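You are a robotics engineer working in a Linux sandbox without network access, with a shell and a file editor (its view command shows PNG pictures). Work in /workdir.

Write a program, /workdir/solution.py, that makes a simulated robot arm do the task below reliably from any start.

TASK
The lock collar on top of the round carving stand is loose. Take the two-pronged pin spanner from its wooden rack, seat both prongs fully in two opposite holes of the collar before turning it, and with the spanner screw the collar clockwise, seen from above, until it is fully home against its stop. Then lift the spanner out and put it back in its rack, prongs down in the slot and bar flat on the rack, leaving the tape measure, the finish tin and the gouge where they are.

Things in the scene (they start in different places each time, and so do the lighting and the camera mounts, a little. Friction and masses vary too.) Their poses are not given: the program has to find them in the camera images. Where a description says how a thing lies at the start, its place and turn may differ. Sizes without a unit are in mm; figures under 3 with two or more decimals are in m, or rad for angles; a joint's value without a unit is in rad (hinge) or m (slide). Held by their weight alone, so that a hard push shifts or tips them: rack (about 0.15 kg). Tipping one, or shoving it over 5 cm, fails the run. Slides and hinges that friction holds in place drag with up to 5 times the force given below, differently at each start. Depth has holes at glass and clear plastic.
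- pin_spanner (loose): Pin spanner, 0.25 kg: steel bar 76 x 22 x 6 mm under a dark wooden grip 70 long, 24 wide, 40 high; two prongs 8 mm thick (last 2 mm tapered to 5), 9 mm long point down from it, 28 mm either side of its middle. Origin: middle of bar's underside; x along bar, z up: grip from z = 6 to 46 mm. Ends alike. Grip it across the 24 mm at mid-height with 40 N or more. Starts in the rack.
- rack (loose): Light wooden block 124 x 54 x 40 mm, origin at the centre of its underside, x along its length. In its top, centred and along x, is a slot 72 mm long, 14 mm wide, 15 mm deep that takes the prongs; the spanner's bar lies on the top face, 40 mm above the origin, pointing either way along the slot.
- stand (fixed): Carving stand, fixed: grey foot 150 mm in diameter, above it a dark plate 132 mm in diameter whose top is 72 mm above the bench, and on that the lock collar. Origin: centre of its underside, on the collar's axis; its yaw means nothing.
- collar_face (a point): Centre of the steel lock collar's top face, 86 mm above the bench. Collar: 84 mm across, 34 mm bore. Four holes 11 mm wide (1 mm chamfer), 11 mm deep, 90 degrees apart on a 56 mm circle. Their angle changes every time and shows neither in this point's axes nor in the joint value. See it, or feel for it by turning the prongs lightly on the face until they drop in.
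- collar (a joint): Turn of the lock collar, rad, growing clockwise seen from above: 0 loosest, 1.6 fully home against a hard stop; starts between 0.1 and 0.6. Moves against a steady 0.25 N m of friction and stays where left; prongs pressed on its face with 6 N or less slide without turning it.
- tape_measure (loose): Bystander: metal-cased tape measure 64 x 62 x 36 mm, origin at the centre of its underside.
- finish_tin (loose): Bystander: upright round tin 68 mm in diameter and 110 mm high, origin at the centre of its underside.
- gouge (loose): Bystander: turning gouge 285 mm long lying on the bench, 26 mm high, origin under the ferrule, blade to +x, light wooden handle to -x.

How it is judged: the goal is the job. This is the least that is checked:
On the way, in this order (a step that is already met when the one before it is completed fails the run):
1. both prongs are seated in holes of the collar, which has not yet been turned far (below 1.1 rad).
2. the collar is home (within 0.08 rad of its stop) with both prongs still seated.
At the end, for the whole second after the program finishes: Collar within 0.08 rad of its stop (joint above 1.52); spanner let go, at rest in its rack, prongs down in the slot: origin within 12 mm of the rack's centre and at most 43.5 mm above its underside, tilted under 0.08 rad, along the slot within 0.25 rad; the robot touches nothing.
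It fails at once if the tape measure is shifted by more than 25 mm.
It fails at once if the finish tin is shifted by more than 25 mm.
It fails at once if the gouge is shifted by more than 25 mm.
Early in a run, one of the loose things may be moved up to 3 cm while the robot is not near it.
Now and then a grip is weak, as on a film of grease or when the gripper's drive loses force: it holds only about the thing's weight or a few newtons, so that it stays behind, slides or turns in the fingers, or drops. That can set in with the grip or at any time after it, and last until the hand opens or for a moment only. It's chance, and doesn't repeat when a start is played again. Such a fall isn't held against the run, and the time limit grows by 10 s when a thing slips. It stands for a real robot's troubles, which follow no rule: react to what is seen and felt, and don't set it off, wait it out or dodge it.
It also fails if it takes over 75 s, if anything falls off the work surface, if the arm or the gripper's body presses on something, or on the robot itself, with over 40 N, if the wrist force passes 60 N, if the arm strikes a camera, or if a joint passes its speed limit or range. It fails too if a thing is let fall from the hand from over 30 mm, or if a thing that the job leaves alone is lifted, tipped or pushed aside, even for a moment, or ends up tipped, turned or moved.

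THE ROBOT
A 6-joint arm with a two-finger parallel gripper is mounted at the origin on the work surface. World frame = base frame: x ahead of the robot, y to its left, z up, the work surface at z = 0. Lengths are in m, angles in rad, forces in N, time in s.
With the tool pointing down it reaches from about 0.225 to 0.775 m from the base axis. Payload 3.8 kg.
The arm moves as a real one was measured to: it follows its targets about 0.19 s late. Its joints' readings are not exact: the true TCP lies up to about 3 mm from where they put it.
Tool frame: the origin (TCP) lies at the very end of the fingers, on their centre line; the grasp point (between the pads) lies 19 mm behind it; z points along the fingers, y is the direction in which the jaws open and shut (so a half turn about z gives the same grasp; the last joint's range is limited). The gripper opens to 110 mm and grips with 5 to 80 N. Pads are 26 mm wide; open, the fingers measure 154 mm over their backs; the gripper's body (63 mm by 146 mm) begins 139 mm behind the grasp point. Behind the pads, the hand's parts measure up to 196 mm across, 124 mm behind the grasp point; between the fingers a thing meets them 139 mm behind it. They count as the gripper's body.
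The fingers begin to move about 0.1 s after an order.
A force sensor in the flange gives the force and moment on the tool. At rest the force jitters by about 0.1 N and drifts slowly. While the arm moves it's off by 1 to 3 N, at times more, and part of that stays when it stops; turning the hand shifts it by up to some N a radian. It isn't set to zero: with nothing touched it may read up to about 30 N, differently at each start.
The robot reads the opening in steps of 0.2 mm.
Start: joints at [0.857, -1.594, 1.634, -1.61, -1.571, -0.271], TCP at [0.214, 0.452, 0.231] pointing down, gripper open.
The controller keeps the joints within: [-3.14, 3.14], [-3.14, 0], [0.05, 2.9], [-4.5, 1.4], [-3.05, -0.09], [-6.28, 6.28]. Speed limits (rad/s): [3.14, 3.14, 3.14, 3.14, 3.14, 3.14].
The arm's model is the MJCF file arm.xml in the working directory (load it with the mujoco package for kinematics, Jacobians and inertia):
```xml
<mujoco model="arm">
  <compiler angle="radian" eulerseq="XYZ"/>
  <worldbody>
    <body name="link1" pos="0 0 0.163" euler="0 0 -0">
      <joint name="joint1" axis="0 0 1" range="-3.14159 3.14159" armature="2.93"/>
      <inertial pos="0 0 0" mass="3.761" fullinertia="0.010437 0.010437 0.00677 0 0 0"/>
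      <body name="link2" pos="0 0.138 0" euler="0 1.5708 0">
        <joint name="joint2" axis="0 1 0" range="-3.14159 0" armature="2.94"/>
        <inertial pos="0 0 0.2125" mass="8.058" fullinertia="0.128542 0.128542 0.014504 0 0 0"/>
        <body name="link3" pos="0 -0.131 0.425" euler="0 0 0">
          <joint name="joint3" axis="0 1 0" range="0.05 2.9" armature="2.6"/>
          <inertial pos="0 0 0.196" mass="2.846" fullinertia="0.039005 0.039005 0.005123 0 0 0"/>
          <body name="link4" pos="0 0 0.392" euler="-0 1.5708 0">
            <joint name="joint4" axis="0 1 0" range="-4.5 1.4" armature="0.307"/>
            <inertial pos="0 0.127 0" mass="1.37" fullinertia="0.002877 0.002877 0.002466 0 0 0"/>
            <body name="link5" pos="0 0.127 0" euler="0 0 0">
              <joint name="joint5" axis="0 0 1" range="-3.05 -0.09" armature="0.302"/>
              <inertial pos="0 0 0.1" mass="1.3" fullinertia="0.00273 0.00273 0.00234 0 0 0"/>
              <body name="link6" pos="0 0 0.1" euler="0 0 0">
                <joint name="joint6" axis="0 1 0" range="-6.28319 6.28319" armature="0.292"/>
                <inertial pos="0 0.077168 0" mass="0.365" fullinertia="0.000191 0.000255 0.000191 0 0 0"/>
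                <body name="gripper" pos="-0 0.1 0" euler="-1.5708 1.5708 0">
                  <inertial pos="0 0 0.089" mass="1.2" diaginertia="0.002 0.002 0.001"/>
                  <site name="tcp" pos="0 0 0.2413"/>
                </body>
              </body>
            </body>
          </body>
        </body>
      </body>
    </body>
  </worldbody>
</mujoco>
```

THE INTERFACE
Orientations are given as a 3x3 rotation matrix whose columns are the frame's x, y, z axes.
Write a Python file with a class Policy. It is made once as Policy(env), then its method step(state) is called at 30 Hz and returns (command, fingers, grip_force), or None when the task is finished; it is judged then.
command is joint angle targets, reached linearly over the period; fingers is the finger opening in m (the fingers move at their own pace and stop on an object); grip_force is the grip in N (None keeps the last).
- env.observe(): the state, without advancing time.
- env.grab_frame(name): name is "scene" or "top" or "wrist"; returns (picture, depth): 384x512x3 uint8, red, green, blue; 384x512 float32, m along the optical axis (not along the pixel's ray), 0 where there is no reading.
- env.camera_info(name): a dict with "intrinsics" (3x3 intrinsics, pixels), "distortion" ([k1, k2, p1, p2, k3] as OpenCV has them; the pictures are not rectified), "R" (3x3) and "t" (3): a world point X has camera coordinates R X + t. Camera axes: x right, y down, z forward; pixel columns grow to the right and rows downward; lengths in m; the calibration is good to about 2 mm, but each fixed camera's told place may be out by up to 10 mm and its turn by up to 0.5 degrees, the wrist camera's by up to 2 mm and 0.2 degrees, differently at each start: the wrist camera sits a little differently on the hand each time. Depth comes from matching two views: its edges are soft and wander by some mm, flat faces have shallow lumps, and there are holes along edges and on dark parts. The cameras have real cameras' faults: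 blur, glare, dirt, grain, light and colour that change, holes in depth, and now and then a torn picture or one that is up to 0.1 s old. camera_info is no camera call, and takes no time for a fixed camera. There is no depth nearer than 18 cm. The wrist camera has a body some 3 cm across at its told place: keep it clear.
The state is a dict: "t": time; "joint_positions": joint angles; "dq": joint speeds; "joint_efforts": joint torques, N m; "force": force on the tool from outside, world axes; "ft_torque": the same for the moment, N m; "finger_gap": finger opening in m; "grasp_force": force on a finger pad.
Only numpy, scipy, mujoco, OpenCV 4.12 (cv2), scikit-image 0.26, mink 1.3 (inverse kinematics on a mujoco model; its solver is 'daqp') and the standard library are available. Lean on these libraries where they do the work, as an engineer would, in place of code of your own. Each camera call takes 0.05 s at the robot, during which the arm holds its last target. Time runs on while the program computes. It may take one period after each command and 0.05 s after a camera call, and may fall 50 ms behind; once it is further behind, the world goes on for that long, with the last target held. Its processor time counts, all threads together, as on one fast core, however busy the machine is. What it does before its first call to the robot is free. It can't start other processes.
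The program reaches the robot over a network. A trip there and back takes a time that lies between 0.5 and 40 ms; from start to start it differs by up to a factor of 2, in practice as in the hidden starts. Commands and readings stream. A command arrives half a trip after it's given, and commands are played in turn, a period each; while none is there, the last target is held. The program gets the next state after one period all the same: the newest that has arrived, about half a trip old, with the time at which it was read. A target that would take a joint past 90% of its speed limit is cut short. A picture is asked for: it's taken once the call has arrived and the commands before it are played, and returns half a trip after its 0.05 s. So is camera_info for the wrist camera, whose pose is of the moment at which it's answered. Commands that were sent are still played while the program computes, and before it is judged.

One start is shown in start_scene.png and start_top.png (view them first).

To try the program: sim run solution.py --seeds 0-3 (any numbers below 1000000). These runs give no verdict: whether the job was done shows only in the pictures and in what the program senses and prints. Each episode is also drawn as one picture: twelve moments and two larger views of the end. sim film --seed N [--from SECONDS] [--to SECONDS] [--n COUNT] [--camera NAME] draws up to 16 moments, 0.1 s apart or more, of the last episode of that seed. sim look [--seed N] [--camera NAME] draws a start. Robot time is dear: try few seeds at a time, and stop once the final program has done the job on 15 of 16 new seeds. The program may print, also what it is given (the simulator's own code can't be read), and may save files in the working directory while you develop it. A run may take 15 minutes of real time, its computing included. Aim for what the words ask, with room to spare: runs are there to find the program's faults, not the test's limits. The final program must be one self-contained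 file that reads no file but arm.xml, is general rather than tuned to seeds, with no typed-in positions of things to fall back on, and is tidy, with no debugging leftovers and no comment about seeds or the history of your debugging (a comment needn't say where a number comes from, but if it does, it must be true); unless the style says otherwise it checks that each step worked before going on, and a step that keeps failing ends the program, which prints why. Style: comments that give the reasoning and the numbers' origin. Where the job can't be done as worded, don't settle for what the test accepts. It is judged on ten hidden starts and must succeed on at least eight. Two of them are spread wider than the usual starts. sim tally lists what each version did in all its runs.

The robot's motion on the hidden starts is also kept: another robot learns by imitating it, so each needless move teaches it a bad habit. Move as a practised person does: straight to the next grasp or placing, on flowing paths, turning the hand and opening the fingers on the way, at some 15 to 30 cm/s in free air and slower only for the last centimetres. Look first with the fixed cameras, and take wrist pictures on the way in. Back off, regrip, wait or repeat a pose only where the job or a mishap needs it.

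```bash
cd /workdir; ls -la; cat arm.xml | head -5; sim --help; nproc; python -V
```

View /workdir/start_scene.png

View /workdir/start_top.png

```text
total 488
drwxr-xr-x  3 agent agent   4096 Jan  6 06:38 .
drwxr-xr-x 23 root  root    4096 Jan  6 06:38 ..
-rw-r--r--  1 agent agent   1907 Jan  1  1970 arm.xml
drwxr-xr-x  2 agent agent   4096 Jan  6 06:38 pics
-rw-r--r--  1 agent agent 272679 Jan  1  1970 start_scene.png
-rw-r--r--  1 agent agent 207734 Jan  1  1970 start_top.png
<mujoco model="arm">
  <compiler angle="radian" eulerseq="XYZ"/>
  <worldbody>
    <body name="link1" pos="0 0 0.163" euler="0 0 -0">
      <joint name="joint1" axis="0 0 1" range="-3.14159 3.14159" armature="2.93"/>
usage: sim [-h] {run,look,film,tally} ...

positional arguments:
  {run,look,film,tally}

options:
  -h, --help            show this help message and exit
4
Python 3.13.15
```

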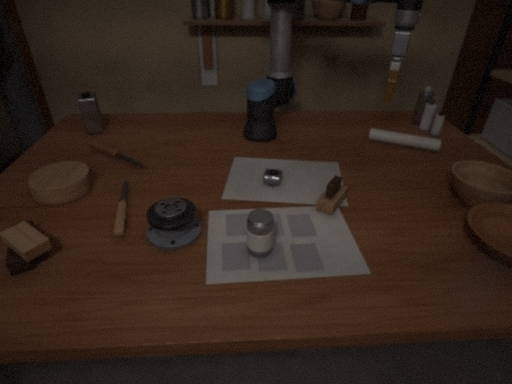

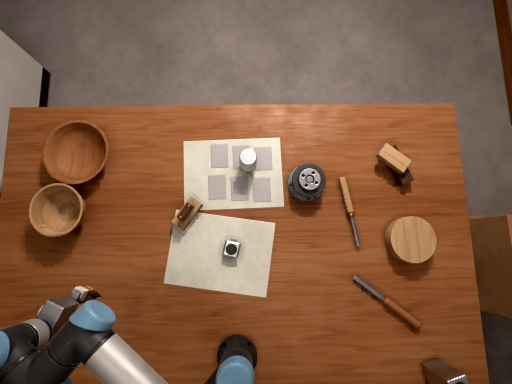

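```bash
cd /workdir; sim run --help; sim look --help; sim film --help; sim tally; ls pics; for s in 1 2; do sim look --seed $s --camera top; done; sim look --seed 1 --camera wrist
```

```text
usage: sim run [-h] [--seeds SEEDS] [--film] program

positional arguments:
  program

options:
  -h, --help     show this help message and exit
  --seeds SEEDS
  --film
usage: sim look [-h] [--seed SEED] [--camera CAMERA]

options:
  -h, --help       show this help message and exit
  --seed SEED
  --camera CAMERA
usage: sim film [-h] [--seed SEED] [--from START] [--to STOP] [--n N]
                [--camera CAMERA]

options:
  -h, --help       show this help message and exit
  --seed SEED
  --from START
  --to STOP
  --n N
  --camera CAMERA
no runs yet
picture: /workdir/pics/look_1.png
picture: /workdir/pics/look_2.png
picture: /workdir/pics/look_3.png
```

View /workdir/pics/look_1.png

View /workdir/pics/look_2.png

View /workdir/pics/look_3.png

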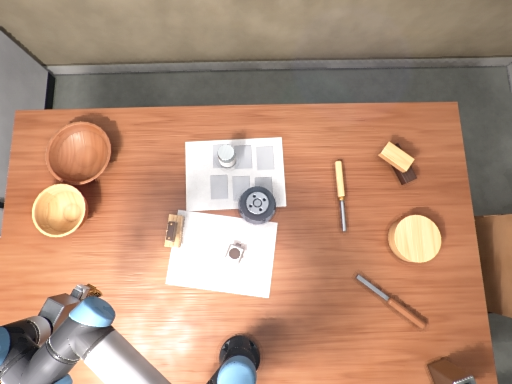

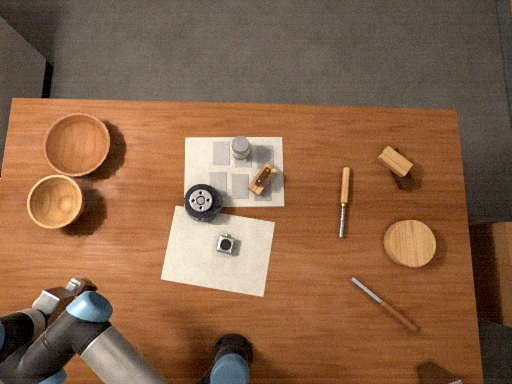

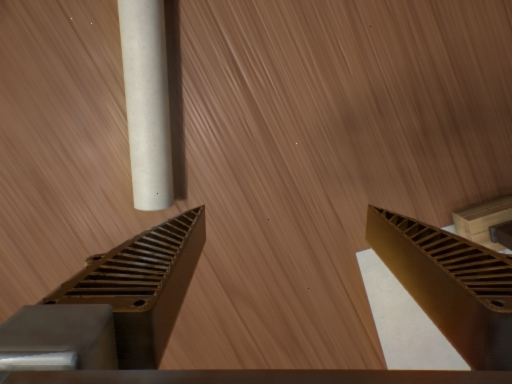

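```bash
cd /workdir; mkdir -p data dev; cat > dev/grab.py <<'E'
import numpy as np, pickle, time, os
class Policy:
    def __init__(s, env):
        s.env=env
    def step(s, st):
        d={'state':st}
        for n in ['top','scene','wrist']:
            d[n]=[s.env.grab_frame(n) for _ in range(2)]
            d[n+'_info']=s.env.camera_info(n)
        d['t']=s.env.observe()['t']
        k=len([f for f in os.listdir('/workdir/data') if f.startswith('start')])
        pickle.dump(d,open(f'/workdir/data/start_{time.time():.3f}.pkl','wb'))
        print(st, d['t'], d['top_info'], d['scene_info'], d['wrist_info'])
        return None
E
time sim run dev/grab.py --seeds 0-7 | head -120; ls data pics
```

```text
seed 0: ran (1.88 s)
  peaks (forces smoothed over 0.04 s; joint_speed as a share of its limit): {'wrist_N': 0.03, 'joint_speed': 0.0}
  printed:
    {'t': 0.0, 'joint_positions': array([ 0.856668, -1.59432 ,  1.63386 , -1.610292, -1.5708  , -0.27138 ]), 'dq': array([ 0.0013734 , -0.00034333, -0.00293549, -0.00109172, -0.0018036 ,
           -0.00023101]), 'joint_efforts': array([ 7.63757799e-03, -2.33796375e+01, -2.45709183e+01, -2.82408833e+00,
           -7.42217851e-03,  3.57023439e-03]), 'force': array([  3.90547851,   7.39964331, -12.38759652]), 'ft_torque': array([ 0.33358543, -0.044708  ,  0.07902857]), 'grasp_force': 0.0, 'finger_gap': 0.110504} 0.5667 {'intrinsics': array([[310.856,   0.   , 251.748],
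           [  0.   , 310.816, 195.22 ],
           [  0.   ,   0.   ,   1.   ]]), 'distortion': array([-0.04981,  0.05189, -0.00034,  0.00079, -0.01515]), 'R': array([[-0.01015631, -0.99994731,  0.00149121],
           [-0.98755007,  0.00979627, -0.15699964],
           [ 0.15697676, -0.00306718, -0.98759753]]), 't': array([-0.05858021,  0.60004014,  1.12723026])} {'intrinsics': array([[343.84,   0.  , 256.3 ],
           [  0.  , 343.68, 191.82],
           [  0.  ,   0.  ,   1.  ]]), 'distortion': array([-0.028 ,  0.0185,  0.    ,  0.    ,  0.    ]), 'R': array([[ 0.07044878,  0.99747935,  0.00848079],
           [ 0.57959956, -0.03401283, -0.8141913 ],
           [-0.81185055,  0.06227425, -0.58053475]]), 't': array([ 0.0074311 , -0.27437795,  1.50427177])} {'intrinsics': array([[338.34666667,   0.        , 255.18      ],
           [  0.        , 338.34666667, 186.59333333],
           [  0.        ,   0.        ,   1.        ]]), 'distortion': array([0.0232, 0.    , 0.    , 0.    , 0.    ]), 'R': array([[ 9.03195885e-01, -4.29228597e-01, -6.37399593e-05],
           [-4.17477777e-01, -8.78503942e-01,  2.32256602e-01],
           [-9.97471714e-02, -2.09746598e-01, -9.72654546e-01]]), 't': array([0.02175317, 0.45623123, 0.57254902])}
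seed 1: ran (1.8 s)
  peaks (forces smoothed over 0.04 s; joint_speed as a share of its limit): {'wrist_N': 0.03, 'joint_speed': 0.0}
  printed:
    {'t': 0.0, 'joint_positions': array([ 0.856704, -1.594284,  1.633812, -1.610328, -1.570788, -0.271284]), 'dq': array([-0.00038263,  0.00089456, -0.00256096, -0.00014054,  0.00308291,
            0.00198471]), 'joint_efforts': array([ 9.58636987e-03, -2.33914218e+01, -2.45664705e+01, -2.82275374e+00,
            2.50843120e-03,  8.34424152e-03]), 'force': array([ 1.07245463, -7.13036183, -3.19636162]), 'ft_torque': array([ 0.00776859, -0.0383214 ,  0.09625125]), 'grasp_force': 0.0, 'finger_gap': 0.110504} 0.4917 {'intrinsics': array([[310.856,   0.   , 251.748],
           [  0.   , 310.816, 195.22 ],
           [  0.   ,   0.   ,   1.   ]]), 'distortion': array([-0.04981,  0.05189, -0.00034,  0.00079, -0.01515]), 'R': array([[-0.02011572, -0.99978212, -0.00557352],
           [-0.98609866,  0.02075945, -0.16485896],
           [ 0.16493875,  0.00217979, -0.9863014 ]]), 't': array([-0.03451075,  0.58939103,  1.14478695])} {'intrinsics': array([[343.84,   0.  , 256.3 ],
           [  0.  , 343.68, 191.82],
           [  0.  ,   0.  ,   1.  ]]), 'distortion': array([-0.028 ,  0.0185,  0.    ,  0.    ,  0.    ]), 'R': array([[ 0.10383311,  0.99455876,  0.00845943],
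           [ 0.55586205, -0.05097538, -0.82971013],
           [-0.82476425,  0.09085365, -0.5581304 ]]), 't': array([-0.01672841, -0.27102854,  1.49411254])} {'intrinsics': array([[338.34666667,   0.        , 255.18      ],
           [  0.        , 338.34666667, 186.59333333],
           [  0.        ,   0.        ,   1.        ]]), 'distortion': array([0.0232, 0.    , 0.    , 0.    , 0.    ]), 'R': array([[ 9.03196017e-01, -4.29228319e-01, -6.36534115e-05],
           [-4.17477519e-01, -8.78504048e-01,  2.32256668e-01],
           [-9.97470592e-02, -2.09746724e-01, -9.72654531e-01]]), 't': array([0.021756  , 0.4562319 , 0.57254748])}
seed 2: ran (1.82 s)
  peaks (forces smoothed over 0.04 s; joint_speed as a share of its limit): {'wrist_N': 0.03, 'joint_speed': 0.0}
  printed:
    {'t': 0.0, 'joint_positions': array([ 0.856752, -1.594284,  1.633824, -1.610292, -1.570824, -0.271248]), 'dq': array([-0.0006993 , -0.0006909 ,  0.00122233,  0.00088136,  0.00185246,
           -0.00209823]), 'joint_efforts': array([ 7.66986176e-03, -2.33993434e+01, -2.45712695e+01, -2.82426748e+00,
           -6.60674223e-03, -6.49784302e-03]), 'force': array([ -0.29295635,  -2.65457193, -10.65094371]), 'ft_torque': array([-0.065555  , -0.13989595,  0.03744566]), 'grasp_force': 0.0, 'finger_gap': 0.110504} 0.5083 {'intrinsics': array([[310.856,   0.   , 251.748],
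           [  0.   , 310.816, 195.22 ],
           [  0.   ,   0.   ,   1.   ]]), 'distortion': array([-0.04981,  0.05189, -0.00034,  0.00079, -0.01515]), 'R': array([[ 0.01136003, -0.99958912,  0.02631617],
           [-0.98669186, -0.01547483, -0.16186325],
           [ 0.16220398, -0.02412718, -0.98646224]]), 't': array([-0.07183993,  0.60080534,  1.1539096 ])} {'intrinsics': array([[343.84,   0.  , 256.3 ],
           [  0.  , 343.68, 191.82],
           [  0.  ,   0.  ,   1.  ]]), 'distortion': array([-0.028 ,  0.0185,  0.    ,  0.    ,  0.    ]), 'R': array([[ 0.06029999,  0.99803533, -0.01701152],
           [ 0.57212873, -0.04852249, -0.81872724],
           [-0.81794415,  0.03963646, -0.57393059]]), 't': array([ 0.02593894, -0.28782552,  1.50874417])} {'intrinsics': array([[338.34666667,   0.        , 255.18      ],
           [  0.        , 338.34666667, 186.59333333],
           [  0.        ,   0.        ,   1.        ]]), 'distortion': array([0.0232, 0.    , 0.    , 0.    , 0.    ]), 'R': array([[ 9.03195822e-01, -4.29228731e-01, -6.36501581e-05],
           [-4.17477940e-01, -8.78503902e-01,  2.32256462e-01],
           [-9.97470635e-02, -2.09746494e-01, -9.72654580e-01]]), 't': array([0.02175969, 0.45623311, 0.5725457 ])}
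seed 3: ran (1.88 s)
  peaks (forces smoothed over 0.04 s; joint_speed as a share of its limit): {'wrist_N': 0.03, 'joint_speed': 0.0}
  printed:
    {'t': 0.0, 'joint_positions': array([ 0.856716, -1.594284,  1.633788, -1.610292, -1.57074 , -0.271296]), 'dq': array([-0.0011175 ,  0.00171569, -0.00011459,  0.00138685, -0.00018787,
           -0.00150189]), 'joint_efforts': array([ 1.48318126e-04, -2.34126524e+01, -2.45732941e+01, -2.81418532e+00,
           -2.36602900e-03, -1.31318003e-03]), 'force': array([3.515799  , 0.04311212, 0.44015079]), 'ft_torque': array([-0.00650172, -0.04202253,  0.02575188]), 'grasp_force': 0.0, 'finger_gap': 0.110504} 0.5667 {'intrinsics': array([[310.856,   0.   , 251.748],
           [  0.   , 310.816, 195.22 ],
           [  0.   ,   0.   ,   1.   ]]), 'distortion': array([-0.04981,  0.05189, -0.00034,  0.00079, -0.01515]), 'R': array([[ 0.02338341, -0.9997145 , -0.00491292],
           [-0.99108131, -0.02253603, -0.1313391 ],
           [ 0.13119088,  0.00794026, -0.99132533]]), 't': array([-0.05416177,  0.57742952,  1.16984664])} {'intrinsics': array([[343.84,   0.  , 256.3 ],
           [  0.  , 343.68, 191.82],
           [  0.  ,   0.  ,   1.  ]]), 'distortion': array([-0.028 ,  0.0185,  0.    ,  0.    ,  0.    ]), 'R': array([[ 0.07095868,  0.99745167, -0.00741865],
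           [ 0.57593691, -0.04704226, -0.81613951],
           [-0.81440871,  0.05363951, -0.57780728]]), 't': array([ 0.0207609 , -0.29399866,  1.51085084])} {'intrinsics': array([[338.34666667,   0.        , 255.18      ],
           [  0.        , 338.34666667, 186.59333333],
           [  0.        ,   0.        ,   1.        ]]), 'distortion': array([0.0232, 0.    , 0.    , 0.    , 0.    ]), 'R': array([[ 9.03195885e-01, -4.29228597e-01, -6.37399593e-05],
           [-4.17477777e-01, -8.78503942e-01,  2.32256602e-01],
           [-9.97471714e-02, -2.09746598e-01, -9.72654546e-01]]), 't': array([0.02175504, 0.45623258, 0.57254832])}
seed 4: ran (1.77 s)
  peaks (forces smoothed over 0.04 s; joint_speed as a share of its limit): {'wrist_N': 0.03, 'joint_speed': 0.0}
  printed:
    {'t': 0.0, 'joint_positions': array([ 0.856716, -1.594284,  1.633824, -1.610268, -1.570788, -0.271308]), 'dq': array([-0.00017397,  0.00104824, -0.00111478, -0.00116835, -0.00085827,
            0.00037304]), 'joint_efforts': array([ 6.10261925e-03, -2.34063161e+01, -2.45733343e+01, -2.82070371e+00,
           -1.46436340e-02, -4.94214784e-03]), 'force': array([-8.81495634, -0.78934342, -2.63645701]), 'ft_torque': array([-0.05322543,  0.26219112,  0.10805878]), 'grasp_force': 0.0, 'finger_gap': 0.110504} 0.4667 {'intrinsics': array([[310.856,   0.   , 251.748],
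           [  0.   , 310.816, 195.22 ],
           [  0.   ,   0.   ,   1.   ]]), 'distortion': array([-0.04981,  0.05189, -0.00034,  0.00079, -0.01515]), 'R': array([[ 0.01048378, -0.99980828, -0.01653744],
           [-0.98561806, -0.0075426 , -0.16881988],
           [ 0.16866278,  0.01806947, -0.98550817]]), 't': array([-0.04600687,  0.59577388,  1.14213486])} {'intrinsics': array([[343.84,   0.  , 256.3 ],
           [  0.  , 343.68, 191.82],
           [  0.  ,   0.  ,   1.  ]]), 'distortion': array([-0.028 ,  0.0185,  0.    ,  0.    ,  0.    ]), 'R': array([[ 0.07525065,  0.99710778, -0.01064988],
           [ 0.55007028, -0.05041665, -0.83359514],
           [-0.83172113,  0.05687039, -0.55227323]]), 't': array([-0.00662414, -0.24098084,  1.51672006])} {'intrinsics': array([[338.34666667,   0.        , 255.18      ],
           [  0.        , 338.34666667, 186.59333333],
           [  0.        ,   0.        ,   1.        ]]), 'distortion': array([0.0232, 0.    , 0.    , 0.    , 0.    ]), 'R': array([[ 9.03195902e-01, -4.29228561e-01, -6.37615344e-05],
           [-4.17477736e-01, -8.78503957e-01,  2.32256621e-01],
           [-9.97471901e-02, -2.09746610e-01, -9.72654542e-01]]), 't': array([0.02175624, 0.45623139, 0.5725473 ])}
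seed 5: ran (1.87 s)
  peaks (forces smoothed over 0.04 s; joint_speed as a share of its limit): {'wrist_N': 0.03, 'joint_speed': 0.0}
  printed:
    {'t': 0.0, 'joint_positions': array([ 0.856728, -1.59432 ,  1.633812, -1.610352, -1.570776, -0.271344]), 'dq': array([ 0.00079359,  0.00312692, -0.00163051, -0.00230133,  0.00109642,
           -0.00027094]), 'joint_efforts': array([ 6.99153040e-03, -2.34227868e+01, -2.45823355e+01, -2.81656167e+00,
           -1.70556101e-02,  4.15941516e-03]), 'force': array([ 1.64889928, -8.68731207, -1.7146827 ]), 'ft_torque': array([-0.54955886, -0.03425406, -0.36061562]), 'grasp_force': 0.0, 'finger_gap': 0.110504} 0.55 {'intrinsics': array([[310.856,   0.   , 251.748],
           [  0.   , 310.816, 195.22 ],
           [  0.   ,   0.   ,   1.   ]]), 'distortion': array([-0.04981,  0.05189, -0.00034,  0.00079, -0.01515]), 'R': array([[-0.01871174, -0.99968873,  0.01650178],
           [-0.98808124,  0.01596721, -0.15310297],
           [ 0.15279183, -0.01916992, -0.98807245]]), 't': array([-0.05174869,  0.5873847 ,  1.13805287])} {'intrinsics': array([[343.84,   0.  , 256.3 ],
           [  0.  , 343.68, 191.82],
           [  0.  ,   0.  ,   1.  ]]), 'distortion': array([-0.028 ,  0.0185,  0.    ,  0.    ,  0.    ]), 'R': array([[ 0.06507099,  0.99777499,  0.01452015],
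           [ 0.56962713, -0.02519371, -0.82151702],
           [-0.81932332,  0.061728  , -0.56999908]]), 't': array([ 0.0209949 , -0.27163481,  1.50701678])} {'intrinsics': array([[338.34666667,   0.        , 255.18      ],
           [  0.        , 338.34666667, 186.59333333],
           [  0.        ,   0.        ,   1.        ]]), 'distortion': array([0.0232, 0.    , 0.    , 0.    , 0.    ]), 'R': array([[ 9.03195841e-01, -4.29228691e-01, -6.37919438e-05],
           [-4.17477846e-01, -8.78503879e-01,  2.32256716e-01],
           [-9.97472878e-02, -2.09746668e-01, -9.72654519e-01]]), 't': array([0.02175781, 0.45623279, 0.57254672])}
seed 6: ran (1.85 s)
  peaks (forces smoothed over 0.04 s; joint_speed as a share of its limit): {'wrist_N': 0.03, 'joint_speed': 0.0}
  printed:
    {'t': 0.0, 'joint_positions': array([ 0.856668, -1.59432 ,  1.633812, -1.610316, -1.570836, -0.27126 ]), 'dq': array([-0.00126921,  0.00263629, -0.00020542, -0.00136885, -0.00049975,
            0.00056248]), 'joint_efforts': array([ 3.30815569e-03, -2.34072646e+01, -2.45718641e+01, -2.81228206e+00,
            1.99383240e-03,  3.99403960e-03]), 'force': array([-3.81855189,  9.8809367 ,  1.09110752]), 'ft_torque': array([ 0.32796677,  0.12528613, -0.02466231]), 'grasp_force': 0.0, 'finger_gap': 0.110504} 0.5333 {'intrinsics': array([[310.856,   0.   , 251.748],
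           [  0.   , 310.816, 195.22 ],
           [  0.   ,   0.   ,   1.   ]]), 'distortion': array([-0.04981,  0.05189, -0.00034,  0.00079, -0.01515]), 'R': array([[ 0.01198042, -0.9999232 ,  0.00317138],
           [-0.98973046, -0.01230999, -0.14241519],
           [ 0.14244329, -0.00143262, -0.98980193]]), 't': array([-0.0732729 ,  0.59923503,  1.14658376])} {'intrinsics': array([[343.84,   0.  , 256.3 ],
           [  0.  , 343.68, 191.82],
           [  0.  ,   0.  ,   1.  ]]), 'distortion': array([-0.028 ,  0.0185,  0.    ,  0.    ,  0.    ]), 'R': array([[ 0.08730082,  0.99616896,  0.00509635],
data:
start_1799217586.773.pkl
start_1799217586.979.pkl
start_1799217589.114.pkl
start_1799217589.501.pkl
start_1799217597.108.pkl
start_1799217597.320.pkl
start_1799217599.426.pkl
start_1799217600.328.pkl

pics:
look_1.png
look_2.png
look_3.png

real	0m24.384s
user	0m0.047s
sys	0m0.020s
```

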